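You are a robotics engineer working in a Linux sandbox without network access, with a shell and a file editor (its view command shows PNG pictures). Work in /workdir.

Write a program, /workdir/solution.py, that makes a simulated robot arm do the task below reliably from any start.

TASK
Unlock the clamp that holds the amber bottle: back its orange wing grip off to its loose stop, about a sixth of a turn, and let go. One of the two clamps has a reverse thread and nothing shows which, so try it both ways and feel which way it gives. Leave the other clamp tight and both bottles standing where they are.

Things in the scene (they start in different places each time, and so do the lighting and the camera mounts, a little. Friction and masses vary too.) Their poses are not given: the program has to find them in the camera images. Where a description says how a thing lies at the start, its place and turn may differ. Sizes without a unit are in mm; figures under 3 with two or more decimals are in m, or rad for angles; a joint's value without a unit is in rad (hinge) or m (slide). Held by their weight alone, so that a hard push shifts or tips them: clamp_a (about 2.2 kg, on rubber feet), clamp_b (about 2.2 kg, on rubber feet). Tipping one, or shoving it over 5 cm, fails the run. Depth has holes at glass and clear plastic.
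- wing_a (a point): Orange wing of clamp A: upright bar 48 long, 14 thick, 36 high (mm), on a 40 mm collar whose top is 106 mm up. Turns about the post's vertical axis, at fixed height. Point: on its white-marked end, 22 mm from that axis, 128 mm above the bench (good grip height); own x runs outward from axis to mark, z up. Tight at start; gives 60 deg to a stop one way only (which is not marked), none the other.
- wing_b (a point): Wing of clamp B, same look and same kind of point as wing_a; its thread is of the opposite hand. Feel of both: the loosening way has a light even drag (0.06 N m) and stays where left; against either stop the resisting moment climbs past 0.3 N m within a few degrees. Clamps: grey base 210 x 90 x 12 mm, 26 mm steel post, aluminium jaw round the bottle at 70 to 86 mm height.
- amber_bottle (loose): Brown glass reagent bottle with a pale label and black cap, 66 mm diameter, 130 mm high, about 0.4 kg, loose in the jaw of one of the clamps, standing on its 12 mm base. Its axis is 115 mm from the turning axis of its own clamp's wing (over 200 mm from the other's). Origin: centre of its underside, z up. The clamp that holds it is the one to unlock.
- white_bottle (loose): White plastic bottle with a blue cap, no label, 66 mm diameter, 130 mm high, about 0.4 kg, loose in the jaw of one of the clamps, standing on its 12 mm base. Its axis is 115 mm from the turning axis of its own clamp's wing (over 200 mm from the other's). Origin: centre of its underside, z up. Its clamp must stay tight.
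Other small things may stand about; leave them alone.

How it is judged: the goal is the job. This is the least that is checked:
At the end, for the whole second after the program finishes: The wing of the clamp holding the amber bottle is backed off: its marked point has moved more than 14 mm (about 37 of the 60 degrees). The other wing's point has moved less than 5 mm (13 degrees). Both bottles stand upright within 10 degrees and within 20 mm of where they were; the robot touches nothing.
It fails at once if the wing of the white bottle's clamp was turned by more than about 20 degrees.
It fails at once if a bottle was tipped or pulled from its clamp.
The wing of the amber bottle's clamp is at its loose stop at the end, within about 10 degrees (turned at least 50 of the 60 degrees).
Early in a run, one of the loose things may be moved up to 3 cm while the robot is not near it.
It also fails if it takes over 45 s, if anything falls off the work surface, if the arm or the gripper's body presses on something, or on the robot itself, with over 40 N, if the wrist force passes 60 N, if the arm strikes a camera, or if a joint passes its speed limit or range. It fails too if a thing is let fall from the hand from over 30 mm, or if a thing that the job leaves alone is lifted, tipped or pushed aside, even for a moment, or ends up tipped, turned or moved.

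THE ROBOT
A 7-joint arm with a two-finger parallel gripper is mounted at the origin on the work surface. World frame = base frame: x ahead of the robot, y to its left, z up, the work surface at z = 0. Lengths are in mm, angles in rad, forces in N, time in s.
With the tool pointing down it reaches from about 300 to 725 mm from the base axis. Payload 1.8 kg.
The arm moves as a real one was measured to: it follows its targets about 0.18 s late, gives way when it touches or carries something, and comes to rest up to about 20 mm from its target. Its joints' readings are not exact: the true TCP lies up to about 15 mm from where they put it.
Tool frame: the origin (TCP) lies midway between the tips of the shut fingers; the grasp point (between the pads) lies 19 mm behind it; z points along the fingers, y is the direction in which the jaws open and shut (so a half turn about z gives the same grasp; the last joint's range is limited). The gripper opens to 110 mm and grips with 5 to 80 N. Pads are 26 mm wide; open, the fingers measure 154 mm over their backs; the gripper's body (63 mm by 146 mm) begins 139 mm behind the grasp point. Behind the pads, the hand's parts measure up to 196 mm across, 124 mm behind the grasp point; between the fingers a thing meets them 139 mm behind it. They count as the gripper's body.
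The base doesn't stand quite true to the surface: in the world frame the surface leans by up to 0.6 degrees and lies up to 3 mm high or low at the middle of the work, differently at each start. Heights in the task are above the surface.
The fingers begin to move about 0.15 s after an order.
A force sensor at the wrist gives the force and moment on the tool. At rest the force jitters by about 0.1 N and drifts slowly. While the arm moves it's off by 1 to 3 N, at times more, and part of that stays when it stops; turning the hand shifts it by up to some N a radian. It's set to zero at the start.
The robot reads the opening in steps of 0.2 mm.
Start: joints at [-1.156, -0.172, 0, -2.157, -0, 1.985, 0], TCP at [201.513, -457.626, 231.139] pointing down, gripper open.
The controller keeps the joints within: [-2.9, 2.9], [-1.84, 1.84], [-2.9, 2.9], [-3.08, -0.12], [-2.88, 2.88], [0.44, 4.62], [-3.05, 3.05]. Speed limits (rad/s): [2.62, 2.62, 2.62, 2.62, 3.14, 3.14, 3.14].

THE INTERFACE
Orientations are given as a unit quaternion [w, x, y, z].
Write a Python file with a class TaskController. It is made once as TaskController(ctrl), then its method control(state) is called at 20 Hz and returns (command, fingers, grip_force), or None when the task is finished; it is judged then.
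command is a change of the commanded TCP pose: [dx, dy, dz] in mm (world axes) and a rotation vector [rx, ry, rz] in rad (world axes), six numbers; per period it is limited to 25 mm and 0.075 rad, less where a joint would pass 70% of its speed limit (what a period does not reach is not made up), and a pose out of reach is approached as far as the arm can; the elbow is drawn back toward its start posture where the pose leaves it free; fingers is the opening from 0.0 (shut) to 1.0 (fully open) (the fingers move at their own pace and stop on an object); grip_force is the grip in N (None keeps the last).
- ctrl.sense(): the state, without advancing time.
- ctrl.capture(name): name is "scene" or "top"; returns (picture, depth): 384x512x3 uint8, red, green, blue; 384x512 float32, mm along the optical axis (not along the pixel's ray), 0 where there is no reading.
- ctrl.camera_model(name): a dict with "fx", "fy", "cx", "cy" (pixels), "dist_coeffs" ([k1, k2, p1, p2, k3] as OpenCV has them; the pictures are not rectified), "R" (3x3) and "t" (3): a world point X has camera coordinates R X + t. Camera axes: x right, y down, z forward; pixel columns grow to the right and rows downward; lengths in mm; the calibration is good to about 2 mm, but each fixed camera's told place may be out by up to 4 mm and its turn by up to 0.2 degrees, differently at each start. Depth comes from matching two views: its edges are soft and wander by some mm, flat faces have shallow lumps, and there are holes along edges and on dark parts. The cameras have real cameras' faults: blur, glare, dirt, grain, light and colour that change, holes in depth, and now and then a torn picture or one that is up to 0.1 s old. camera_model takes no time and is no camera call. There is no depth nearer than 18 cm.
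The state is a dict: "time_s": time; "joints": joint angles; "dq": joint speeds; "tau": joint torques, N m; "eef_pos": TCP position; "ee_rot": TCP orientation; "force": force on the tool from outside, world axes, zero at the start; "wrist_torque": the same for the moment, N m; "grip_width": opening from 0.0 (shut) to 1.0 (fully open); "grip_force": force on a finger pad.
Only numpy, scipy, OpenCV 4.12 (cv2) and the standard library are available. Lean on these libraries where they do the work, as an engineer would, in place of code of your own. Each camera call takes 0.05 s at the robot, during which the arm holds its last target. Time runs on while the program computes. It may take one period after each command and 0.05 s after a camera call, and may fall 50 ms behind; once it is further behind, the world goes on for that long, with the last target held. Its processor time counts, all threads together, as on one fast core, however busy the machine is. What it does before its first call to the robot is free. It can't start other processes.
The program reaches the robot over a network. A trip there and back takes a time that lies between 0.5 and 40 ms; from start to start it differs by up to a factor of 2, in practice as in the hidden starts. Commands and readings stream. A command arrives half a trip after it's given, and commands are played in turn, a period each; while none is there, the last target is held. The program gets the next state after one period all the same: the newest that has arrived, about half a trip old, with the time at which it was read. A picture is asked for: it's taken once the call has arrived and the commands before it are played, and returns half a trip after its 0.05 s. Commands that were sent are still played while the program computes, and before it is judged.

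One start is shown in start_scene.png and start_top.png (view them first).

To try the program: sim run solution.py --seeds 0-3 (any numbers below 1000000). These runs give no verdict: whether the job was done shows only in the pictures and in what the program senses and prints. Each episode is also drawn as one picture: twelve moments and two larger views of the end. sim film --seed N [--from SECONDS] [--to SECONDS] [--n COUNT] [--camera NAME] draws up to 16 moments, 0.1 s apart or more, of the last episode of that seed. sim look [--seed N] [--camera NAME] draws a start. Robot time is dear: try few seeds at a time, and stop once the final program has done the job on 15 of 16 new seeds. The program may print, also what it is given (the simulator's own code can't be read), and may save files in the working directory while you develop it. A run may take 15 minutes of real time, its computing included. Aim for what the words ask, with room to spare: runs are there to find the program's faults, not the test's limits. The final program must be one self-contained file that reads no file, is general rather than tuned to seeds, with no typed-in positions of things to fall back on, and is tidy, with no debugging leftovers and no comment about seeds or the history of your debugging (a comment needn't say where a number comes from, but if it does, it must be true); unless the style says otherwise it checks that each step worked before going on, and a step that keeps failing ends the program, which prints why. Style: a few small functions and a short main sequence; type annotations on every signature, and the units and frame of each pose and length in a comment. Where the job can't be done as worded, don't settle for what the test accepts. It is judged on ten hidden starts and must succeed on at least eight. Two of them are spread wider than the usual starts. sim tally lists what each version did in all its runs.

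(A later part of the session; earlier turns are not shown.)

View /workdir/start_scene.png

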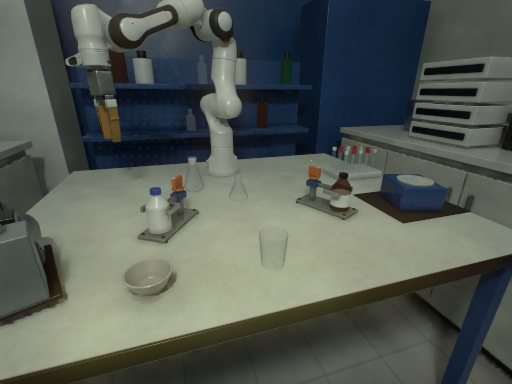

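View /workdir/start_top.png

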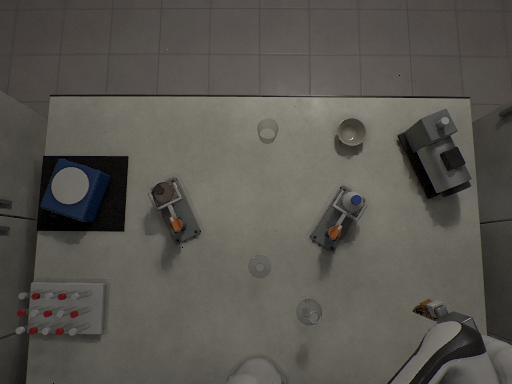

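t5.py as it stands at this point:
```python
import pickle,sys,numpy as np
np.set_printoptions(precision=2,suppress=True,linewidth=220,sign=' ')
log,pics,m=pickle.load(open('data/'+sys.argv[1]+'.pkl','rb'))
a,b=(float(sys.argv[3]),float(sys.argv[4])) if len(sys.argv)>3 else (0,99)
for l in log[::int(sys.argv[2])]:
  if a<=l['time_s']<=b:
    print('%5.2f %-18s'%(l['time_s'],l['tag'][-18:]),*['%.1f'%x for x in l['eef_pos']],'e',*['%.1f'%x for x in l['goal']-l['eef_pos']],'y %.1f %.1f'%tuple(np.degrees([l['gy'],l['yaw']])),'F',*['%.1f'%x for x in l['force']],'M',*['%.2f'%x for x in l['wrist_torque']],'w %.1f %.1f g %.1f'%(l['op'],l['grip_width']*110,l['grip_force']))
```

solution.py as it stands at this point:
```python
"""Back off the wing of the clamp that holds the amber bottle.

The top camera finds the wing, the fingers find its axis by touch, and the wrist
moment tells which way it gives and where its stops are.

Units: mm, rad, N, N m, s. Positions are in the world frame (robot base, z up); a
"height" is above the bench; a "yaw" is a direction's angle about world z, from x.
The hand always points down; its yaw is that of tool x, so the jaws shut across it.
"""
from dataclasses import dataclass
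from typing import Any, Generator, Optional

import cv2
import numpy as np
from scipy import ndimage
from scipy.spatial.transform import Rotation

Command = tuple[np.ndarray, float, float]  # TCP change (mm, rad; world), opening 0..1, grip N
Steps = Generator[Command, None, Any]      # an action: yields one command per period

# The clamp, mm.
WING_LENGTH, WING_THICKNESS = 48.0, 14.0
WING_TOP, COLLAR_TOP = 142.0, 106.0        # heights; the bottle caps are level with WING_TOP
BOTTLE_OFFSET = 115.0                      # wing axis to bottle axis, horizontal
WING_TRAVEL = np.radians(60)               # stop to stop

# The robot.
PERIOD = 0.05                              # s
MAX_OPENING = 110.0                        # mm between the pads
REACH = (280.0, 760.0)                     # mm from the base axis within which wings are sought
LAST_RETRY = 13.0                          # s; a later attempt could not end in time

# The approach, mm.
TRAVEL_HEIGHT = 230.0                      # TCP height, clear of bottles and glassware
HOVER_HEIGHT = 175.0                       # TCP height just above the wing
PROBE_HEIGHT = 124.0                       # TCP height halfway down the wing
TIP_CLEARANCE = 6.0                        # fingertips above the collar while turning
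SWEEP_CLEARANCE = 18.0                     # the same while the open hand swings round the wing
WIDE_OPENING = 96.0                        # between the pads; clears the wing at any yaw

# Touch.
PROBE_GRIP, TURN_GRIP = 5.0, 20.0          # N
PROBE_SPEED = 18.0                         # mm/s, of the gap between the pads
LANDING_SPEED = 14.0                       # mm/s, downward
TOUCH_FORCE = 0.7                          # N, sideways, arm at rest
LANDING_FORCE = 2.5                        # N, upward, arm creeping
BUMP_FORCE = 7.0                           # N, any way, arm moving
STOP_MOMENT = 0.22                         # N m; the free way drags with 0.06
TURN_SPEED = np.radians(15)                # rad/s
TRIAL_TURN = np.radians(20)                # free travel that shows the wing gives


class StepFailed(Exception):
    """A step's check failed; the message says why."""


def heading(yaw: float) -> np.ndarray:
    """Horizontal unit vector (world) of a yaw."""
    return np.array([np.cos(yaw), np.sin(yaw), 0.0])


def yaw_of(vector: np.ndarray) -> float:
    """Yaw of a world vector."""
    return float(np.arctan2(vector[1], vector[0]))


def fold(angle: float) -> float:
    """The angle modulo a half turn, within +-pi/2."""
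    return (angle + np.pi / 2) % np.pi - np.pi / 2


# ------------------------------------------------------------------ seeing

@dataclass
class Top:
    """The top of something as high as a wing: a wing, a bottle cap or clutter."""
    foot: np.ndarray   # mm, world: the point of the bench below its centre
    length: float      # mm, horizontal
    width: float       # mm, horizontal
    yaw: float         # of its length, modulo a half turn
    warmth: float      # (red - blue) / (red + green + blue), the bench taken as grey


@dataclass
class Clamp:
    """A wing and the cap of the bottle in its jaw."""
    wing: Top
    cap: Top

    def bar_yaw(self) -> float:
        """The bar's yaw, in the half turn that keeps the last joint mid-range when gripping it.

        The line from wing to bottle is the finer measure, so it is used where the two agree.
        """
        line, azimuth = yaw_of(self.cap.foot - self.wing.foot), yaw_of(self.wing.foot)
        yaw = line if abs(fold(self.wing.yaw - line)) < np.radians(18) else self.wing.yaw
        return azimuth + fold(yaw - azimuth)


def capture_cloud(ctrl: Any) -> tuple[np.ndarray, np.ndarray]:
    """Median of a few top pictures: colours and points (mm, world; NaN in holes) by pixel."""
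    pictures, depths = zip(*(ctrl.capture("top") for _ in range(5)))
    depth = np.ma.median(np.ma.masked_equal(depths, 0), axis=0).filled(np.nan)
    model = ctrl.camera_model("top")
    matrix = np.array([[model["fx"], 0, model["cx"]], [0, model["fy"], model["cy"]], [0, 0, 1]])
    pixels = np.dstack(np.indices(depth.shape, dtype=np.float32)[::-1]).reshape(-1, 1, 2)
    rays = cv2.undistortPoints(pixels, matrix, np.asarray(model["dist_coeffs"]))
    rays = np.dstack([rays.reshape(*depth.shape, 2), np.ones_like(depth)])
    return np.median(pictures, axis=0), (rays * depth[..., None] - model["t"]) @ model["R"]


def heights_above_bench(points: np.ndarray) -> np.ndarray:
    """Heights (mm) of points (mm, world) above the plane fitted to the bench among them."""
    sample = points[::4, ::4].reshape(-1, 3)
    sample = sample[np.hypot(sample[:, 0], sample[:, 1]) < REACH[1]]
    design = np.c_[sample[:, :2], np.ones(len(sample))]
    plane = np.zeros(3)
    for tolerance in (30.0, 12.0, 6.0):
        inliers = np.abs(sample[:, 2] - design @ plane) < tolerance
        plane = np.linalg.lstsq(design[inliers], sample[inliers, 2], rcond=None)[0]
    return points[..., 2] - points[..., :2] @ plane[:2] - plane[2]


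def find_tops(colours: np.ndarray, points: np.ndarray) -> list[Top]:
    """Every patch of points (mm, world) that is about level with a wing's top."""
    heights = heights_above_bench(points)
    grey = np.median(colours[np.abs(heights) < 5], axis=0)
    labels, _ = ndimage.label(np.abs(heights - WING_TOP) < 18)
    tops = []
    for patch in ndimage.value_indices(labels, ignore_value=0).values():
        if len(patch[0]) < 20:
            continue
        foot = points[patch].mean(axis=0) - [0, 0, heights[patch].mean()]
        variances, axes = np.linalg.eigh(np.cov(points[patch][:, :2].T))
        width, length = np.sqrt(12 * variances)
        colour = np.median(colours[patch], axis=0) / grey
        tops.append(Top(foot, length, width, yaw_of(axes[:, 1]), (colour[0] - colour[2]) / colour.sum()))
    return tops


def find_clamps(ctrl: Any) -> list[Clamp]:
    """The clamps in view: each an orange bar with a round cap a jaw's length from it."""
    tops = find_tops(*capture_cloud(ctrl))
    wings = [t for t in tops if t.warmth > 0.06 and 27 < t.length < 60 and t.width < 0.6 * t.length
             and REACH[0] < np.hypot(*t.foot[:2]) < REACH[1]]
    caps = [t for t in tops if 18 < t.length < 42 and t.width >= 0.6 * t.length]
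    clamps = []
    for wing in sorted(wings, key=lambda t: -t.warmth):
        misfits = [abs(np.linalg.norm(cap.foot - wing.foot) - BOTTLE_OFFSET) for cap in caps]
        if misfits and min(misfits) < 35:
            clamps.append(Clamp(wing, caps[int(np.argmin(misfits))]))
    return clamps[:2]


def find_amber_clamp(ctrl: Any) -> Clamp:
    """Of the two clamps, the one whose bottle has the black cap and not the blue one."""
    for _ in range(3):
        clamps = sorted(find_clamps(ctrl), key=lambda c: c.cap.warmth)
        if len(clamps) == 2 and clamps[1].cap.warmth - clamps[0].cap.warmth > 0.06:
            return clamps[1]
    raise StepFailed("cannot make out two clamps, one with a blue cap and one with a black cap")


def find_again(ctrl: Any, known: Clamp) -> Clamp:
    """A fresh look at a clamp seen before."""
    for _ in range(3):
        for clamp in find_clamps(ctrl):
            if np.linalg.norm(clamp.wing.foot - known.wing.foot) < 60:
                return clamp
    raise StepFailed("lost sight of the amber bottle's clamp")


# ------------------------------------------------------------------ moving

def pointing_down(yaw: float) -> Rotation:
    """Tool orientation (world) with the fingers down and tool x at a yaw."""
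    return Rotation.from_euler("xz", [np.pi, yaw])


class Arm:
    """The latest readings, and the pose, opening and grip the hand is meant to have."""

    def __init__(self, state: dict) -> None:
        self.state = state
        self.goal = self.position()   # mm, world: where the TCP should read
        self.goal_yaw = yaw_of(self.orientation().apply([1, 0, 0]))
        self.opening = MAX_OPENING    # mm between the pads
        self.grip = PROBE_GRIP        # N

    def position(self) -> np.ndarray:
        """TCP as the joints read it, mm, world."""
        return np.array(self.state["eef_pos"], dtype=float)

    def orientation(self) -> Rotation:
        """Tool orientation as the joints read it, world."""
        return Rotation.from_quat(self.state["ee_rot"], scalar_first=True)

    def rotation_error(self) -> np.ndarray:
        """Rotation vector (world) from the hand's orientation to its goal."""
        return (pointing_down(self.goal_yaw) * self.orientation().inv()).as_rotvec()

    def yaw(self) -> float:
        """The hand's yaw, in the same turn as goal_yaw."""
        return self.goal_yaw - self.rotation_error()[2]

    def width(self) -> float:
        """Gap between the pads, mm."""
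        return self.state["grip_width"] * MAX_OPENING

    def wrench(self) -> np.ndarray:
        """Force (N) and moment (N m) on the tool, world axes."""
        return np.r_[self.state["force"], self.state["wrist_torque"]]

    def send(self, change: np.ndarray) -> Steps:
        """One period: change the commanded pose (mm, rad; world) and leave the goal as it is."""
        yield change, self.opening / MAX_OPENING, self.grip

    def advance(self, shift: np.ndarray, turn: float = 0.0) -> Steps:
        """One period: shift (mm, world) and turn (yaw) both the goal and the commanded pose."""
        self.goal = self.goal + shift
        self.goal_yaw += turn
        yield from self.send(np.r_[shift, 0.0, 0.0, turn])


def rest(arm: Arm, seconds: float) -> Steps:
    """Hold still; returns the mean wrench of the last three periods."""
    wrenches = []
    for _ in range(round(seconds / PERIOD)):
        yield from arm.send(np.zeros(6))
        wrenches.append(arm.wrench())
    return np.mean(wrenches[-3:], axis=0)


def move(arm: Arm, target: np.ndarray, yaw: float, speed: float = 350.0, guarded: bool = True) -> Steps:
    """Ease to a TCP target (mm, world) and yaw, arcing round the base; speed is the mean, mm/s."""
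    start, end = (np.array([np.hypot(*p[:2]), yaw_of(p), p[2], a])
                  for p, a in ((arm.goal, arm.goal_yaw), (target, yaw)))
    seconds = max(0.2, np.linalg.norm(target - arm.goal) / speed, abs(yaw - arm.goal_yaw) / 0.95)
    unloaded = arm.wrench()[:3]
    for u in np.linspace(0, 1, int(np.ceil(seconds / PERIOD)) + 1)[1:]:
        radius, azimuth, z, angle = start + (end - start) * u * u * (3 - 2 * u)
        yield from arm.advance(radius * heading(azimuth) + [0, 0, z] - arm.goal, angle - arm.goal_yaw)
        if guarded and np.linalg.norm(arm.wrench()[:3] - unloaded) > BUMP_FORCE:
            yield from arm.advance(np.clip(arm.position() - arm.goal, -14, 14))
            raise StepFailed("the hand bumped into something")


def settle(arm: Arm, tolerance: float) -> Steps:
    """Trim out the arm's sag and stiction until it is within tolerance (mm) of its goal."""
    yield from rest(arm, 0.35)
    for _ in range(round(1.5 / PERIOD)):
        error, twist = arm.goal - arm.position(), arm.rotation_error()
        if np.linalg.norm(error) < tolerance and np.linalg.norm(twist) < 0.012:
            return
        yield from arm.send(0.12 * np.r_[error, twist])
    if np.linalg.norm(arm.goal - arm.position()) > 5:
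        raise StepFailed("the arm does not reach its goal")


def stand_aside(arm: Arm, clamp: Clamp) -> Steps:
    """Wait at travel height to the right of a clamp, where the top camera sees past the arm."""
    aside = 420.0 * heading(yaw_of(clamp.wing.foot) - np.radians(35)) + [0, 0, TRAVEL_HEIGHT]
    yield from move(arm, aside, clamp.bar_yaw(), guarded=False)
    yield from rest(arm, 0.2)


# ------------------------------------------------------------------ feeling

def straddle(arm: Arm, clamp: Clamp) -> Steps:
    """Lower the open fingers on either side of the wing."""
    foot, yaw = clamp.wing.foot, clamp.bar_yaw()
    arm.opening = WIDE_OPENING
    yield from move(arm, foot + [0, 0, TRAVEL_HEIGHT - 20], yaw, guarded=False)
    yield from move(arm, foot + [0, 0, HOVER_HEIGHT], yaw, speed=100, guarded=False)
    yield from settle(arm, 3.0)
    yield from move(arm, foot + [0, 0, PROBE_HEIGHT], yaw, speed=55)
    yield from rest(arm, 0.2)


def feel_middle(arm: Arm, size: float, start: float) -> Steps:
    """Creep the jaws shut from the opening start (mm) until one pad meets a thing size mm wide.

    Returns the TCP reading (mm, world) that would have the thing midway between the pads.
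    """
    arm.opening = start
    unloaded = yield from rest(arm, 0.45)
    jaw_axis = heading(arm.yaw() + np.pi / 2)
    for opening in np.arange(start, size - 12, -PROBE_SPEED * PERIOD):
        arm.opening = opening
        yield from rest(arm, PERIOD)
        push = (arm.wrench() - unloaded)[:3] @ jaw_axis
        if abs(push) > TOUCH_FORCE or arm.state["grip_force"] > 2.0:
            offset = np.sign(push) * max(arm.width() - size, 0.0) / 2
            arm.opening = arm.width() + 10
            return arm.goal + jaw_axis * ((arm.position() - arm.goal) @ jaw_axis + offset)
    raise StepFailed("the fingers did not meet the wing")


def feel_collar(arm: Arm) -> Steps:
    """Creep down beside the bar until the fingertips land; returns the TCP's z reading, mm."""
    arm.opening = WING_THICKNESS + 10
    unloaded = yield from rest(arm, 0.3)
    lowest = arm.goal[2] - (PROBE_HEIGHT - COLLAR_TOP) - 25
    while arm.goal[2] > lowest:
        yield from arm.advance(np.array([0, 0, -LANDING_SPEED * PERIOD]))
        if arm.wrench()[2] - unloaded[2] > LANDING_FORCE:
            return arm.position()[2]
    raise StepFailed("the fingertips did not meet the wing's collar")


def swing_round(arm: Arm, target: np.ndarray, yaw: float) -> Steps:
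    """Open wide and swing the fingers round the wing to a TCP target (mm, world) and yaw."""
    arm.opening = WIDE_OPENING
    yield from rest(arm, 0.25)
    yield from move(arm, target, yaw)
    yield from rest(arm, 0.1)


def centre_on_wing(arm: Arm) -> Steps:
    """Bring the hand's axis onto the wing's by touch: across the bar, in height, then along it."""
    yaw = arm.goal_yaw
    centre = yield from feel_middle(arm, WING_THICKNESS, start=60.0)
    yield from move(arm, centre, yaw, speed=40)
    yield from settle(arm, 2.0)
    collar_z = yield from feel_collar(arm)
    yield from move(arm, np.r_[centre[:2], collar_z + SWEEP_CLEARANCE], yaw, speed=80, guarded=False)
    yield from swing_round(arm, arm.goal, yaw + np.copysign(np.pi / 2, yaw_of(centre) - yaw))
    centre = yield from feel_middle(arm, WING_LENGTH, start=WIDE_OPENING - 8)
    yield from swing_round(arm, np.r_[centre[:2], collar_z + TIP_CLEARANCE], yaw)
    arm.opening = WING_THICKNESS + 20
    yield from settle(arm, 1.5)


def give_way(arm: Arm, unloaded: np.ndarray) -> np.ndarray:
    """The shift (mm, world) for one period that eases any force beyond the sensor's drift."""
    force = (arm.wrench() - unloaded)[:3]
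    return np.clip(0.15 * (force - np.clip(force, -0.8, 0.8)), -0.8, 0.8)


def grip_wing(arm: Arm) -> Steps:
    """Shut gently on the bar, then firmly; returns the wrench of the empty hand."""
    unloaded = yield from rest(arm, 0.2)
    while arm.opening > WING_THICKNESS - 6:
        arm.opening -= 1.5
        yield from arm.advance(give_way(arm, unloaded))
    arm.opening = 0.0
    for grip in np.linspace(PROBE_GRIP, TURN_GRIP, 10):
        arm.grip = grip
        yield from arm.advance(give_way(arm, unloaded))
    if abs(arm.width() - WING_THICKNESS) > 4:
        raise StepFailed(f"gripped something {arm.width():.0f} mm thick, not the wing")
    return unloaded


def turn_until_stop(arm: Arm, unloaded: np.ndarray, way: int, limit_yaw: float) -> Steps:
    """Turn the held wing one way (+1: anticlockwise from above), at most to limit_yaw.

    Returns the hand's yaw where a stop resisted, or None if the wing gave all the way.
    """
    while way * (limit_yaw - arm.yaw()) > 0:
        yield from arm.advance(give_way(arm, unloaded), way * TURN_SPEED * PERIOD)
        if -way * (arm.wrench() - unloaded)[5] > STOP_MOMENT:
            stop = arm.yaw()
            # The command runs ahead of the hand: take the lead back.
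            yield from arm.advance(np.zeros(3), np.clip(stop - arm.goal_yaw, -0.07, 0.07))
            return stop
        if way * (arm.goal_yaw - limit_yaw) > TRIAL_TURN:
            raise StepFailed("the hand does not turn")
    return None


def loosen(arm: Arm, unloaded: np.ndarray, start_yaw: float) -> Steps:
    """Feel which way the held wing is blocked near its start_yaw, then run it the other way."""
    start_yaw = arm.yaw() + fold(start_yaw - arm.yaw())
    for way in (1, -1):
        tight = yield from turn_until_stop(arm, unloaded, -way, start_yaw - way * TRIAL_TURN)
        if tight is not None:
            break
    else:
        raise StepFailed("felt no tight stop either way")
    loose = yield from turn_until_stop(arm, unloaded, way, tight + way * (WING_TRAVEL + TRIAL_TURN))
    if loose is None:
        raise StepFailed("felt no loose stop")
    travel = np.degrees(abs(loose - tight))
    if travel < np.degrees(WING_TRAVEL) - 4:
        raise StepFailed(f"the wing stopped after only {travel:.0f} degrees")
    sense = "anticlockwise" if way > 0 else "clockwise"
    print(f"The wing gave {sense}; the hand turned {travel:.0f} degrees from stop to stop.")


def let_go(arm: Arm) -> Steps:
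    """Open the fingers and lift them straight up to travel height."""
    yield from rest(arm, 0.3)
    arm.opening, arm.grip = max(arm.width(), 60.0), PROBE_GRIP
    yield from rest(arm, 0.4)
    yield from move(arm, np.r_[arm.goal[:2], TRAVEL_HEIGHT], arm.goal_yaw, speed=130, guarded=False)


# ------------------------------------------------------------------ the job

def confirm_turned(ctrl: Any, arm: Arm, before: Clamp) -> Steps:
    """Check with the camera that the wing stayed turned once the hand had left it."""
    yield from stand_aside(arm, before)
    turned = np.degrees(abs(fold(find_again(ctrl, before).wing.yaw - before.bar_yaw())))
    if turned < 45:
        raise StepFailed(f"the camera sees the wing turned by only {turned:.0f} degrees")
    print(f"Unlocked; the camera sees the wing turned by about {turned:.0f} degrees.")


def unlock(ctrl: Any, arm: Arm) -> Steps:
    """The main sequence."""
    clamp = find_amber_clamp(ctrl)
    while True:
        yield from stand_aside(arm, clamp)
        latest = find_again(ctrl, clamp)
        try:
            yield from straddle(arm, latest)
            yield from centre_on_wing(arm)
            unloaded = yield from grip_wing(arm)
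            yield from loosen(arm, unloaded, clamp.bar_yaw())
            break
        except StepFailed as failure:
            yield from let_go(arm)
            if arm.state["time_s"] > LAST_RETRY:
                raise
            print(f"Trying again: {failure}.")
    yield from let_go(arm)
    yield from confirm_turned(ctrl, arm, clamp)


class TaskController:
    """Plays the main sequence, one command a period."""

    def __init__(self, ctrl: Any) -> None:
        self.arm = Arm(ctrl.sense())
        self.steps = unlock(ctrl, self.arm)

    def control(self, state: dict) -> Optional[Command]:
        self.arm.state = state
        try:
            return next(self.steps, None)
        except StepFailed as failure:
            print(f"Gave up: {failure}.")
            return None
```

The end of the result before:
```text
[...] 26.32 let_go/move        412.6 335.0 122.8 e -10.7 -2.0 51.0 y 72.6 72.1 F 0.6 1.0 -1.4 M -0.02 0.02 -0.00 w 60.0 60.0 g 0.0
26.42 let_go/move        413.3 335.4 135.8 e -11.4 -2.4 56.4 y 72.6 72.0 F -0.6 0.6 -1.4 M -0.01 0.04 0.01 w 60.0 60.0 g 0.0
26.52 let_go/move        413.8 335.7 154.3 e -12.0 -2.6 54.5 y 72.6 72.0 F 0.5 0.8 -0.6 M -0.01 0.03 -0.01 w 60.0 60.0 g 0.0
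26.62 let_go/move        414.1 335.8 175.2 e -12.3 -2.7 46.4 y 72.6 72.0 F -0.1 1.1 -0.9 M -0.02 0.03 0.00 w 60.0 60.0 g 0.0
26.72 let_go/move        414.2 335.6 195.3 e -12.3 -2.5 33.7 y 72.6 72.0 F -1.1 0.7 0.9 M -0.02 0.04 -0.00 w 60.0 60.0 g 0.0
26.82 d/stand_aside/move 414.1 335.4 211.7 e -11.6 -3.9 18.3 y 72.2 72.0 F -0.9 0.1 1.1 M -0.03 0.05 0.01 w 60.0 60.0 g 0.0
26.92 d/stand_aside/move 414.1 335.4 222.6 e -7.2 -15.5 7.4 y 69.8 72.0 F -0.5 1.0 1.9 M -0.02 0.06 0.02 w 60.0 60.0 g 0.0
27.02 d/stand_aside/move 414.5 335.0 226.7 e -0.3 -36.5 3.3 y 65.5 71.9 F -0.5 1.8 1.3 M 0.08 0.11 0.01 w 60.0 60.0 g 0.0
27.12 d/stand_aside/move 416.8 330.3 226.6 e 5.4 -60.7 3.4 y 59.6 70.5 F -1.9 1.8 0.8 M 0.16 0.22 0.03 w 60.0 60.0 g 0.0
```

```bash
cd /workdir; python3 t5.py r_4350 2 13.5 19.1 | cut -c1-110; python3 t5.py r_59444 2 17.5 20.5| cut -c1-110
```

```text
13.52 g/swing_round/move 400.6 320.2 127.1 e -3.1 7.4 2.2 y 99.0 92.6 F -0.3 0.8 -0.0 M -0.06 0.03 0.00 w 96.0
13.62 g/swing_round/rest 400.3 320.0 127.0 e -2.8 7.6 2.3 y 99.0 95.7 F -0.5 0.6 -0.1 M -0.07 0.04 0.01 w 96.0
13.72 g/feel_middle/rest 400.1 319.9 127.0 e -2.6 7.7 2.3 y 99.0 97.3 F -0.6 0.7 -0.2 M -0.07 0.04 0.02 w 88.0
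13.82 g/feel_middle/rest 399.9 320.0 127.0 e -2.5 7.6 2.4 y 99.0 98.0 F -0.0 0.7 -0.3 M -0.08 0.02 0.02 w 88.0
13.92 g/feel_middle/rest 399.9 320.0 126.9 e -2.4 7.6 2.4 y 99.0 98.2 F -0.4 1.0 0.0 M -0.06 0.03 0.02 w 88.0 
14.02 g/feel_middle/rest 399.9 320.0 126.9 e -2.4 7.5 2.4 y 99.0 98.3 F -0.3 0.8 -0.2 M -0.07 0.03 0.01 w 88.0
14.12 g/feel_middle/rest 399.9 320.1 127.0 e -2.4 7.5 2.4 y 99.0 98.3 F -0.3 0.8 -0.2 M -0.07 0.04 0.01 w 88.0
14.22 g/feel_middle/rest 399.9 320.0 126.9 e -2.4 7.5 2.4 y 99.0 98.3 F -0.3 0.8 -0.3 M -0.07 0.02 0.01 w 86.2
14.32 g/feel_middle/rest 399.9 320.0 127.0 e -2.4 7.5 2.4 y 99.0 98.3 F -0.4 0.8 -0.1 M -0.06 0.03 0.00 w 84.4
14.42 g/feel_middle/rest 399.9 320.0 127.0 e -2.4 7.5 2.4 y 99.0 98.4 F -0.4 0.9 -0.2 M -0.06 0.02 0.01 w 82.6
14.52 g/feel_middle/rest 399.9 320.0 127.0 e -2.4 7.5 2.4 y 99.0 98.4 F -0.4 0.9 0.0 M -0.06 0.03 0.02 w 80.8 
14.62 g/feel_middle/rest 399.9 320.1 127.0 e -2.4 7.5 2.4 y 99.0 98.4 F -0.4 0.9 -0.1 M -0.08 0.03 0.01 w 79.0
14.72 g/feel_middle/rest 399.9 320.0 126.9 e -2.4 7.6 2.4 y 99.0 98.4 F -0.4 0.8 -0.0 M -0.07 0.03 0.02 w 77.2
14.82 g/feel_middle/rest 399.9 320.0 126.9 e -2.4 7.5 2.4 y 99.0 98.4 F -0.4 0.7 -0.1 M -0.07 0.03 0.01 w 75.4
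14.92 g/feel_middle/rest 399.9 320.0 126.9 e -2.4 7.5 2.4 y 99.0 98.4 F -0.3 1.0 -0.1 M -0.06 0.03 0.01 w 73.6
15.02 g/feel_middle/rest 399.9 320.0 126.9 e -2.4 7.5 2.4 y 99.0 98.4 F -0.3 0.6 -0.0 M -0.08 0.04 -0.00 w 71.
15.12 g/feel_middle/rest 399.9 320.0 126.9 e -2.4 7.5 2.4 y 99.0 98.4 F -0.5 1.0 -0.1 M -0.09 0.03 -0.00 w 70.
15.22 g/feel_middle/rest 399.9 320.0 127.0 e -2.4 7.6 2.4 y 99.0 98.4 F -0.4 1.0 -0.1 M -0.07 0.03 0.01 w 68.2
15.32 g/feel_middle/rest 399.9 320.0 127.0 e -2.4 7.5 2.4 y 99.0 98.4 F -0.2 1.0 -0.1 M -0.07 0.03 0.00 w 66.4
15.42 g/feel_middle/rest 399.9 320.0 127.0 e -2.4 7.5 2.4 y 99.0 98.4 F -0.2 0.8 -0.0 M -0.07 0.04 0.00 w 64.6
15.52 g/swing_round/rest 400.0 320.1 127.0 e -2.5 7.5 2.3 y 99.0 98.4 F 1.7 1.0 -0.9 M -0.07 -0.61 -0.02 w 96.
15.62 g/swing_round/rest 400.4 320.2 127.4 e -3.0 7.4 1.9 y 99.0 98.3 F 3.9 1.4 -3.5 M 0.10 -1.30 -0.05 w 96.0
15.72 g/swing_round/rest 400.8 320.0 127.6 e -3.4 7.6 1.7 y 99.0 98.3 F -0.4 1.0 0.1 M -0.07 0.03 0.01 w 96.0 
15.82 g/swing_round/move 400.6 319.9 127.6 e -3.0 7.7 1.6 y 98.1 98.3 F -0.4 0.9 -0.3 M -0.06 0.04 0.01 w 96.0
15.92 g/swing_round/move 400.5 319.8 127.6 e -2.6 7.8 1.3 y 95.5 98.3 F -0.4 1.0 -0.0 M -0.07 0.05 0.01 w 96.0
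16.02 g/swing_round/move 400.2 320.2 127.6 e -1.9 7.5 0.8 y 91.6 98.3 F -0.2 0.6 0.1 M -0.08 -0.00 0.02 w 96.0
16.12 g/swing_round/move 399.8 320.8 127.6 e -0.8 7.1 0.1 y 86.4 97.1 F -0.6 0.4 -0.4 M -0.07 0.03 0.01 w 96.0
16.22 g/swing_round/move 399.7 320.8 127.6 e -0.1 7.1 -0.8 y 80.2 94.1 F -0.9 0.6 -0.3 M -0.07 0.04 0.02 w 96.
16.32 g/swing_round/move 399.7 320.8 127.6 e 0.8 7.3 -1.7 y 73.3 89.6 F 0.2 1.3 0.2 M -0.06 0.03 0.03 w 96.0 9
16.42 g/swing_round/move 399.7 320.8 127.6 e 1.7 7.4 -2.7 y 65.8 83.9 F -0.4 0.9 -0.3 M -0.07 0.03 0.01 w 96.0
16.52 g/swing_round/move 399.6 320.9 127.6 e 2.7 7.4 -3.7 y 58.0 77.4 F -0.8 0.5 -0.2 M -0.06 0.02 0.04 w 96.0
16.62 g/swing_round/move 399.3 321.3 127.6 e 4.0 7.1 -4.8 y 50.0 70.2 F 0.6 0.6 -0.0 M -0.05 0.04 0.02 w 96.0 
16.72 g/swing_round/move 398.9 321.9 127.6 e 5.4 6.7 -5.8 y 42.2 62.6 F -0.2 1.1 -0.1 M -0.04 0.04 0.02 w 96.0
16.82 g/swing_round/move 398.4 322.4 127.5 e 6.7 6.4 -6.7 y 34.7 54.8 F -0.1 1.3 -0.4 M -0.03 0.02 0.02 w 96.0
16.92 g/swing_round/move 397.9 322.6 127.0 e 8.0 6.2 -7.1 y 27.8 46.9 F 0.9 0.5 0.6 M -0.01 0.03 0.01 w 96.0 9
17.02 g/swing_round/move 397.4 322.7 126.0 e 9.3 6.3 -7.0 y 21.6 39.3 F 0.5 0.8 0.3 M -0.01 0.01 0.01 w 96.0 9
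17.12 g/swing_round/move 397.1 322.3 124.7 e 10.3 6.7 -6.4 y 16.4 32.2 F 0.2 0.7 -0.2 M -0.00 0.03 0.02 w 96.0
17.22 g/swing_round/move 397.1 321.9 123.5 e 10.7 7.2 -5.7 y 12.4 25.8 F 0.2 0.7 -0.7 M 0.01 0.02 0.01 w 96.0 
17.32 g/swing_round/move 397.3 321.6 122.4 e 10.8 7.6 -4.9 y 9.9 20.3 F 0.5 0.2 -0.7 M 0.02 0.01 0.02 w 96.0 9
17.42 g/swing_round/move 397.6 321.4 121.6 e 10.6 7.7 -4.2 y 9.0 15.8 F -0.1 0.3 -0.3 M 0.03 0.01 -0.01 w 96.0
17.52 g/swing_round/rest 398.0 321.4 121.1 e 10.3 7.7 -3.8 y 9.0 12.8 F 0.6 0.7 -0.1 M 0.03 0.01 0.01 w 96.0 9
17.62 n_wing/settle/rest 398.3 321.6 120.9 e 10.0 7.6 -3.6 y 9.0 11.1 F 0.0 0.8 -0.2 M 0.05 0.01 0.00 w 34.0 9
17.72 n_wing/settle/rest 398.5 321.6 120.8 e 9.7 7.5 -3.5 y 9.0 10.5 F 0.4 0.8 -0.1 M 0.04 -0.00 0.01 w 34.0 9
17.82 n_wing/settle/rest 398.6 321.6 120.9 e 9.6 7.6 -3.5 y 9.0 10.3 F 0.1 0.6 -0.1 M 0.03 0.02 0.00 w 34.0 73
17.92 tre_on_wing/settle 398.7 321.6 120.9 e 9.6 7.6 -3.6 y 9.0 10.2 F 0.5 0.8 0.1 M 0.03 0.00 0.01 w 34.0 41.
18.02 tre_on_wing/settle 398.7 321.6 120.9 e 9.5 7.5 -3.6 y 9.0 10.1 F 0.1 0.6 0.1 M 0.02 0.00 0.01 w 34.0 34.
18.12 tre_on_wing/settle 399.3 322.1 120.9 e 9.0 7.1 -3.6 y 9.0 10.0 F 0.3 0.3 0.2 M 0.01 0.03 -0.01 w 34.0 34
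18.22 tre_on_wing/settle 400.9 323.4 120.8 e 7.3 5.7 -3.5 y 9.0 9.8 F 0.3 0.3 0.5 M 0.02 0.01 0.01 w 34.0 34.1
18.32 tre_on_wing/settle 403.4 325.4 120.1 e 4.8 3.8 -2.8 y 9.0 9.5 F 0.4 0.7 -0.1 M 0.03 0.02 0.01 w 34.0 34.
18.42 tre_on_wing/settle 406.0 327.5 118.9 e 2.2 1.7 -1.6 y 9.0 9.3 F 0.2 0.3 0.1 M 0.05 0.01 0.02 w 34.0 34.1
18.52 grip_wing/rest     408.3 329.4 117.5 e -0.1 -0.2 -0.2 y 9.0 9.2 F 0.2 0.7 0.3 M 0.04 -0.02 0.01 w 34.0 3
18.62 grip_wing/rest     410.1 330.9 116.2 e -1.9 -1.7 1.1 y 9.0 9.1 F 0.6 0.9 -0.0 M 0.05 -0.01 0.01 w 34.0 3
18.72 grip_wing          411.3 331.8 115.3 e -3.1 -2.6 2.0 y 9.0 9.0 F 0.4 0.4 -0.0 M 0.05 -0.01 0.00 w 32.5 3
18.82 grip_wing          411.9 332.2 115.0 e -3.6 -3.1 2.3 y 9.0 9.0 F 0.2 0.4 -0.1 M 0.04 -0.00 0.01 w 29.5 3
18.92 grip_wing          412.0 332.4 115.0 e -3.8 -3.2 2.3 y 9.0 9.0 F 0.2 0.3 0.0 M 0.04 -0.01 0.01 w 26.5 33
19.02 grip_wing          412.2 332.5 115.2 e -3.9 -3.3 2.2 y 9.0 9.0 F 0.3 0.4 -0.0 M 0.04 -0.00 0.00 w 23.5 3
17.51 n_wing/settle/rest 382.7 181.1 110.4 e 4.2 1.0 1.8 y 31.1 28.8 F -0.2 0.5 -0.3 M 0.02 -0.02 -0.01 w 34.0
17.61 n_wing/settle/rest 382.7 181.1 110.3 e 4.2 1.0 1.8 y 31.1 29.0 F -0.4 0.3 -0.2 M 0.02 -0.02 -0.02 w 34.0
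17.71 tre_on_wing/settle 382.7 181.1 110.3 e 4.2 1.0 1.8 y 31.1 29.0 F -0.3 0.2 -0.4 M 0.04 -0.02 -0.02 w 34.0
17.81 tre_on_wing/settle 382.8 181.1 110.4 e 4.1 1.0 1.8 y 31.1 29.1 F -0.3 0.2 -0.4 M 0.02 -0.01 -0.01 w 34.0
17.91 tre_on_wing/settle 383.0 181.2 110.4 e 4.0 0.9 1.7 y 31.1 29.5 F -0.4 0.2 -0.5 M 0.02 -0.02 -0.01 w 34.0
18.01 tre_on_wing/settle 383.3 181.4 110.6 e 3.6 0.7 1.5 y 31.1 29.9 F -0.5 0.2 -0.7 M 0.01 -0.00 -0.00 w 34.0
18.11 tre_on_wing/settle 384.0 181.7 111.0 e 2.9 0.4 1.1 y 31.1 30.3 F -0.7 0.3 -0.5 M 0.01 -0.01 -0.00 w 34.0
18.21 tre_on_wing/settle 385.0 182.1 111.5 e 1.9 0.0 0.6 y 31.1 30.7 F -0.6 0.6 -0.3 M 0.02 -0.02 -0.00 w 34.0
18.31 grip_wing/rest     386.0 182.5 111.8 e 0.9 -0.4 0.3 y 31.1 31.0 F -0.3 0.2 -0.4 M 0.02 -0.01 -0.01 w 34.
18.41 grip_wing/rest     386.8 182.8 112.0 e 0.2 -0.7 0.1 y 31.1 31.1 F -0.2 0.3 -0.3 M 0.03 -0.01 -0.01 w 34.
18.51 grip_wing          387.2 182.9 111.9 e -0.2 -0.8 0.2 y 31.1 31.2 F -0.6 0.2 -0.5 M 0.03 -0.02 -0.01 w 31
18.61 grip_wing          387.3 182.9 111.8 e -0.4 -0.8 0.3 y 31.1 31.3 F -0.3 0.3 -0.4 M 0.03 -0.01 -0.01 w 28
18.71 grip_wing          387.4 182.7 111.8 e -0.5 -0.6 0.4 y 31.1 31.3 F -0.5 0.1 -0.2 M 0.02 0.01 -0.00 w 25.
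18.81 grip_wing          387.5 182.6 111.8 e -0.5 -0.5 0.3 y 31.1 31.3 F -0.3 0.4 -0.2 M 0.01 -0.01 -0.00 w 22
18.91 grip_wing          387.5 182.4 111.8 e -0.6 -0.3 0.3 y 31.1 31.3 F -0.5 0.4 -0.1 M 0.03 -0.01 -0.00 w 19
19.01 grip_wing          387.6 182.3 111.8 e -0.7 -0.2 0.3 y 31.1 31.3 F -0.6 0.2 -0.2 M 0.02 -0.00 -0.01 w 16
19.11 grip_wing          387.7 182.1 111.8 e -0.7 -0.1 0.3 y 31.1 31.3 F -0.5 0.2 -0.2 M 0.01 0.00 -0.00 w 13.
19.21 grip_wing          387.7 182.0 111.8 e -0.8 0.1 0.3 y 31.1 31.3 F -0.4 0.2 -0.3 M 0.02 -0.01 -0.01 w 10.
19.31 grip_wing          387.6 182.4 111.9 e -0.8 -0.0 0.3 y 31.1 31.4 F -2.2 2.5 0.1 M 0.82 0.57 -0.01 w 7.0 
19.41 grip_wing          387.5 182.5 111.9 e -0.9 -0.2 0.2 y 31.1 31.5 F -1.7 1.2 0.1 M 0.37 0.39 -0.00 w 0.0 
19.51 grip_wing          387.5 182.6 111.9 e -0.8 -0.3 0.2 y 31.1 31.5 F -1.1 0.2 0.1 M -0.08 0.18 0.00 w 0.0 
19.61 grip_wing          387.5 182.6 111.9 e -0.9 -0.3 0.2 y 31.1 31.5 F -1.2 0.5 -0.0 M 0.00 0.22 -0.01 w 0.0
19.71 grip_wing          387.5 182.6 111.9 e -1.0 -0.3 0.2 y 31.1 31.5 F -1.4 0.6 -0.1 M 0.09 0.25 -0.02 w 0.0
19.81 grip_wing          387.5 182.6 111.9 e -1.1 -0.3 0.2 y 31.1 31.5 F -1.2 0.7 -0.2 M 0.12 0.27 -0.01 w 0.0
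19.91 en/turn_until_stop 387.5 182.6 111.9 e -1.2 -0.3 0.2 y 29.6 31.5 F -1.4 0.5 -0.3 M 0.13 0.27 -0.00 w 0.0
20.01 en/turn_until_stop 387.6 182.5 111.9 e -1.3 -0.2 0.2 y 28.1 31.5 F -1.6 1.2 -0.3 M 0.36 0.38 -0.01 w 0.0
20.11 en/turn_until_stop 387.6 182.4 111.9 e -1.6 0.1 0.2 y 26.6 31.5 F -1.9 1.8 -0.3 M 0.52 0.45 0.01 w 0.0 1
20.21 en/turn_until_stop 387.6 182.4 111.9 e -1.9 0.4 0.2 y 25.1 31.0 F -1.9 2.0 -0.3 M 0.56 0.47 0.07 w 0.0 1
20.31 en/turn_until_stop 387.6 182.4 111.9 e -2.1 0.7 0.2 y 23.6 30.0 F -1.7 1.8 -0.5 M 0.49 0.44 0.18 w 0.0 1
20.41 en/turn_until_stop 387.6 182.5 111.9 e -2.1 0.7 0.2 y 28.3 28.8 F -1.3 1.4 -0.2 M 0.39 0.36 0.32 w 0.0 1
```

```bash
cd /workdir; python3 - <<'E'
s=open('solution.py').read()
def rep(a,b):
    global s
    assert s.count(a)==1,a
    s=s.replace(a,b)
a=s.index("def settle");b=s.index("def stand_aside")
s=s[:a]+'''def settle(arm: Arm, tolerance: float) -> Steps:
    """Trim out the arm's sag and stiction until it rests within tolerance (mm) of its goal."""
    yield from rest(arm, 0.45)
    for _ in range(4):
        error, twist = arm.goal - arm.position(), arm.rotation_error()
        if np.linalg.norm(error) < tolerance and np.linalg.norm(twist[:2]) < 0.015:
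            return
        for _ in range(2):
            yield from arm.send(np.r_[error, twist] / 2)
        yield from rest(arm, 0.45)
    if np.linalg.norm(arm.goal - arm.position()) > 5:
        raise StepFailed("the arm does not reach its goal")


'''+s[b:]
rep('''    yield from move(arm, target, yaw)
    yield from rest(arm, 0.1)
''','''    yield from move(arm, target, yaw)
    yield from settle(arm, tolerance)
''')
rep('''def swing_round(arm: Arm, target: np.ndarray, yaw: float) -> Steps:
    """Open wide and swing the fingers round the wing to a TCP target (mm, world) and yaw."""''','''def swing_round(arm: Arm, target: np.ndarray, yaw: float, tolerance: float) -> Steps:
    """Swing the wide open fingers round the wing to a yaw and, within tolerance, a TCP target (mm, world)."""''')
rep('''    yield from swing_round(arm, arm.goal, yaw + np.copysign(np.pi / 2, yaw_of(centre) - yaw))
    centre = yield from feel_middle(arm, WING_LENGTH, start=WIDE_OPENING - 8)
    yield from swing_round(arm, np.r_[centre[:2], collar_z + TIP_CLEARANCE], yaw)
    arm.opening = WING_THICKNESS + 20
    yield from settle(arm, 1.5)
''','''    crosswise = yaw + np.copysign(np.pi / 2, yaw_of(centre) - yaw)  # the way the last joint has room
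    yield from swing_round(arm, arm.goal, crosswise, tolerance=6.0)
    centre = yield from feel_middle(arm, WING_LENGTH, start=WIDE_OPENING - 6)
    yield from swing_round(arm, np.r_[centre[:2], collar_z + TIP_CLEARANCE], yaw, tolerance=1.6)
''')
rep('''    unloaded = yield from rest(arm, 0.2)
    while arm.opening > WING_THICKNESS - 6:
        arm.opening -= 1.5
''','''    arm.opening = WING_THICKNESS + 12
    unloaded = yield from rest(arm, 0.5)
    while arm.opening > WING_THICKNESS - 6:
        arm.opening -= 1.2
''')
rep("settle(arm, 3.0)","settle(arm, tolerance=3.5)")
rep("settle(arm, 2.0)","settle(arm, tolerance=2.5)")
rep("start=60.0","start=64.0")
rep("WIDE_OPENING = 96.0 ","WIDE_OPENING = 102.0")
rep("LAST_RETRY = 13.0","LAST_RETRY = 10.0")
rep('''    yield from move(arm, foot + [0, 0, PROBE_HEIGHT], yaw, speed=55)
    yield from rest(arm, 0.2)
''','''    yield from move(arm, foot + [0, 0, PROBE_HEIGHT], yaw, speed=55)
    yield from rest(arm, 0.25)
''')
rep("    unloaded = yield from rest(arm, 0.45)\n    jaw","    unloaded = yield from rest(arm, 0.4)\n    jaw")
open('solution.py','w').write(s)
E
cat solution.py devtail.py > dev.py && sim run dev.py --seeds 1,3,126,138 | tee o.txt; python3 t8.py $(grep -o 'r_[0-9]*' o.txt)
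```

```text
seed 1: ran (33.82 s, 0.17 s of it while the program computed)
  peaks (forces smoothed over 0.04 s; joint_speed as a share of its limit): {'wrist_N': 3.53, 'joint_speed': 0.44}
  printed:
    The wing gave anticlockwise; the hand turned 65 degrees from stop to stop.
    Unlocked; the camera sees the wing turned by about 63 degrees.
    r_4350
seed 3: ran (34.54 s, 0.17 s of it while the program computed)
  peaks (forces smoothed over 0.04 s; joint_speed as a share of its limit): {'wrist_N': 3.34, 'joint_speed': 0.64}
  printed:
    The wing gave clockwise; the hand turned 65 degrees from stop to stop.
    Unlocked; the camera sees the wing turned by about 58 degrees.
    r_75158
seed 126: ran (35.14 s, 0.15 s of it while the program computed)
  peaks (forces smoothed over 0.04 s; joint_speed as a share of its limit): {'wrist_N': 6.9, 'joint_speed': 0.65}
  printed:
    The wing gave clockwise; the hand turned 64 degrees from stop to stop.
    Unlocked; the camera sees the wing turned by about 65 degrees.
    r_71249
seed 138: ran (31.6 s, 0.15 s of it while the program computed)
  peaks (forces smoothed over 0.04 s; joint_speed as a share of its limit): {'wrist_N': 6.05, 'joint_speed': 0.44}
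  printed:
    The wing gave anticlockwise; the hand turned 64 degrees from stop to stop.
    Unlocked; the camera sees the wing turned by about 62 degrees.
    r_76658
seed 1 drawn, picture: /workdir/pics/film_59_1.png
seed 3 drawn, picture: /workdir/pics/film_59_3.png
seed 126 drawn, picture: /workdir/pics/film_59_126.png
seed 138 drawn, picture: /workdir/pics/film_59_138.png
4 run
r_4350 | dw 0.5 dc 0.1 dw 1.2 dc 0.1 | dw 0.3 dc 1.0 dw 0.8 dc 0.1 offset [13.3 -5.2  2. ]
     settle 1.6s; middle 2.3s Fxy2.2 z1.1 M0.02; settle 1.6s; collar 2.1s Fxy1.3 z3.5 M0.02; settle 1.0s; middle 1.8s Fxy3.6 z2.0 M0.04; settle 2.6s; p_wing 1.8s Fxy1.5 z1.6 M0.09; l_stop 5.1s Fxy1.9 z1.3 M0.41; q7 1.04
r_75158 | dw 1.2 dc 0.0 dw 1.5 dc 0.0 | dw 1.3 dc 1.2 dw 0.4 dc 0.4 offset [ 2.2 -6.1  2.7]
     settle 1.0s; middle 2.8s Fxy0.8 z1.0 M0.02; settle 0.5s; collar 1.9s Fxy1.3 z3.5 M0.02; settle 0.5s; middle 2.9s Fxy1.9 z1.2 M0.03; settle 1.0s; p_wing 1.8s Fxy2.4 z2.8 M0.06; l_stop 8.6s Fxy4.5 z5.3 M0.42; q7 1.31
r_71249 | dw 0.4 dc 0.0 dw 1.6 dc 0.2 | dw 1.0 dc 0.9 dw 0.9 dc 1.0 offset [ 7.7 -0.   8.4]
     settle 1.0s; middle 3.0s Fxy1.8 z0.8 M0.02; settle 0.5s; collar 1.4s Fxy1.2 z3.5 M0.02; settle 1.0s; middle 2.5s Fxy5.9 z5.3 M0.04; settle 1.6s; p_wing 1.8s Fxy0.8 z0.4 M0.07; l_stop 8.2s Fxy1.4 z0.8 M0.38; q7 1.48
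r_76658 | dw 0.6 dc 0.0 dw 2.5 dc 0.1 | dw 1.0 dc 0.4 dw 0.6 dc 0.4 offset [  1.1 -10.2  10.2]
     settle 1.0s; middle 2.6s Fxy1.1 z0.5 M0.02; settle 0.5s; collar 1.4s Fxy1.1 z3.4 M0.02; settle 1.0s; middle 2.6s Fxy5.3 z4.8 M0.03; settle 2.6s; p_wing 1.8s Fxy1.1 z0.6 M0.09; l_stop 5.0s Fxy1.9 z2.2 M0.40; q7 1.45
```

```bash
cd /workdir; python3 t5.py r_4350 4 19 24 | cut -c1-80; python3 - <<'E'
s=open('solution.py').read()
def rep(a,b):
    global s
    assert s.count(a)==1,a
    s=s.replace(a,b)
rep('''    yield from confirm_turned(ctrl, arm, clamp)
''','''    if arm.state["time_s"] < LAST_LOOK:
        yield from confirm_turned(ctrl, arm, clamp)
''')
rep('''could not end in time
''','''could not end in time
LAST_LOOK = 40.0                           # s; nor could a later check with the camera
''')
open('solution.py','w').write(s)
E
cat solution.py devtail.py > dev.py; cat >> dev.py <<'E'
_fa=find_again; _n=[0]
def find_again(c,k):
    r=_fa(c,k); _n[0]+=1
    if _n[0]==1:
        d=32*heading(r.bar_yaw()+np.pi/2); r.wing.foot=r.wing.foot+d; r.cap.foot=r.cap.foot+d
    return r
E
cp dev.py fault.py; sim run fault.py --seeds 2,5 | tee o.txt;  python3 t8.py $(grep -o 'r_[0-9]*' o.txt)
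```

```text
19.12 g/swing_round/move 396.9 324.9 129.1 e 9.2 4.0 -9.2 y 27.8 47.9 F -0.3 0.1
19.32 g/swing_round/move 398.5 326.0 127.3 e 9.0 3.2 -8.9 y 16.4 33.3 F 0.5 -0.0
19.52 g/swing_round/move 399.6 326.8 125.5 e 8.7 2.5 -8.0 y 9.9 21.3 F 0.0 0.9 0
19.72 _round/settle/rest 400.2 327.1 124.4 e 8.2 2.2 -7.0 y 9.0 13.8 F -0.2 0.4 
19.92 _round/settle/rest 400.5 327.0 124.1 e 7.9 2.3 -6.7 y 9.0 11.5 F 0.2 0.4 0
20.12 swing_round/settle 400.7 326.8 124.1 e 7.7 2.5 -6.7 y 9.0 11.2 F 0.0 0.7 0
20.32 _round/settle/rest 401.6 327.1 123.0 e 6.9 2.2 -5.6 y 9.0 10.2 F -0.2 0.3 
20.52 _round/settle/rest 404.9 328.9 117.5 e 3.5 0.4 -0.1 y 9.0 9.0 F 0.3 0.7 0.
20.72 swing_round/settle 406.0 329.6 115.4 e 2.4 -0.4 2.0 y 9.0 8.9 F 0.3 0.4 0.
20.92 _round/settle/rest 407.6 330.8 117.0 e 0.8 -1.5 0.4 y 9.0 8.8 F -0.1 0.2 -
21.12 _round/settle/rest 408.9 331.8 118.4 e -0.5 -2.6 -1.0 y 9.0 8.8 F 0.3 0.5 
21.32 _round/settle/rest 409.0 331.8 118.4 e -0.5 -2.6 -1.0 y 9.0 8.8 F 0.1 0.3 
21.52 _round/settle/rest 408.8 331.7 117.8 e -0.4 -2.4 -0.4 y 9.0 8.8 F 0.0 0.6 
21.72 _round/settle/rest 408.6 331.5 117.1 e -0.1 -2.2 0.3 y 9.0 8.8 F 0.2 0.5 0
21.92 _round/settle/rest 408.6 331.4 117.1 e -0.2 -2.1 0.3 y 9.0 8.9 F -0.0 0.6 
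22.12 _round/settle/rest 409.3 330.5 117.1 e -0.9 -1.3 0.3 y 9.0 9.0 F 0.3 0.7 -
22.32 grip_wing/rest     409.4 330.5 117.1 e -1.0 -1.2 0.3 y 9.0 9.0 F 0.3 0.4 0
22.52 grip_wing/rest     409.4 330.5 117.1 e -1.0 -1.2 0.3 y 9.0 9.0 F 0.2 0.5 0
22.72 grip_wing/rest     409.4 330.4 117.1 e -1.0 -1.2 0.3 y 9.0 9.0 F 0.1 0.6 0
22.92 grip_wing          409.4 330.4 117.1 e -1.0 -1.2 0.3 y 9.0 9.0 F 0.2 0.5 0
23.12 grip_wing          409.4 330.5 117.1 e -0.9 -1.2 0.3 y 9.0 9.0 F 0.4 0.5 0
23.32 grip_wing          409.4 330.5 117.1 e -1.0 -1.2 0.3 y 9.0 9.0 F 0.2 0.5 -
23.52 grip_wing          409.7 329.5 117.0 e -1.3 -0.3 0.5 y 9.0 9.0 F -0.8 -0.1
23.72 grip_wing          409.7 329.5 117.0 e -1.6 -0.3 0.8 y 9.0 9.0 F -1.0 0.1 
23.92 grip_wing          409.7 329.5 117.0 e -1.8 -0.3 1.1 y 9.0 9.0 F -1.0 -0.0
seed 2: ran (37.62 s, 0.23 s of it while the program computed)
  peaks (forces smoothed over 0.04 s; joint_speed as a share of its limit): {'wrist_N': 10.72, 'joint_speed': 0.44}
  printed:
    Trying again: the hand bumped into something.
    The wing gave anticlockwise; the hand turned 64 degrees from stop to stop.
    Unlocked; the camera sees the wing turned by about 61 degrees.
    r_72775
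seed 5: ran (33.42 s, 0.16 s of it while the program computed)
  peaks (forces smoothed over 0.04 s; joint_speed as a share of its limit): {'wrist_N': 5.92, 'joint_speed': 0.62}
  printed:
    The wing gave clockwise; the hand turned 65 degrees from stop to stop.
    Unlocked; the camera sees the wing turned by about 52 degrees.
    r_81457
seed 2 drawn, picture: /workdir/pics/film_61_2.png
seed 5 drawn, picture: /workdir/pics/film_61_5.png
2 run
r_72775 | dw 1.7 dc 0.2 dw 1.1 dc 0.4 dw 1.5 dc 0.2 | dw 0.1 dc 0.8 dw 1.0 dc 1.1 dw 0.3 dc 0.6 offset [ -4.1 -10.4   1.7]
     settle 1.0s; middle 0.5s Fxy6.7 z6.0 M0.13; settle 0.5s; middle 2.3s Fxy1.7 z1.2 M0.02; settle 1.0s; collar 1.8s Fxy1.6 z3.9 M0.01; settle 1.0s; middle 2.7s Fxy5.1 z4.7 M0.02; settle 1.6s; p_wing 1.8s Fxy3.4 z1.3 M0.06; l_stop 5.2s Fxy2.3 z1.4 M0.41; q7 1.27
r_81457 | dw 2.5 dc 0.4 dw 6.4 dc 1.3 | dw 1.0 dc 1.2 dw 0.9 dc 1.5 offset [ 8.8 -9.8  9.7]
     settle 1.0s; middle 0.5s Fxy4.7 z1.0 M0.09; settle 1.6s; collar 1.2s Fxy1.0 z2.9 M0.02; settle 0.5s; middle 1.9s Fxy1.8 z1.7 M0.04; settle 2.6s; p_wing 1.8s Fxy1.4 z0.3 M0.06; l_stop 8.3s Fxy2.9 z1.6 M0.38; q7 1.52
```

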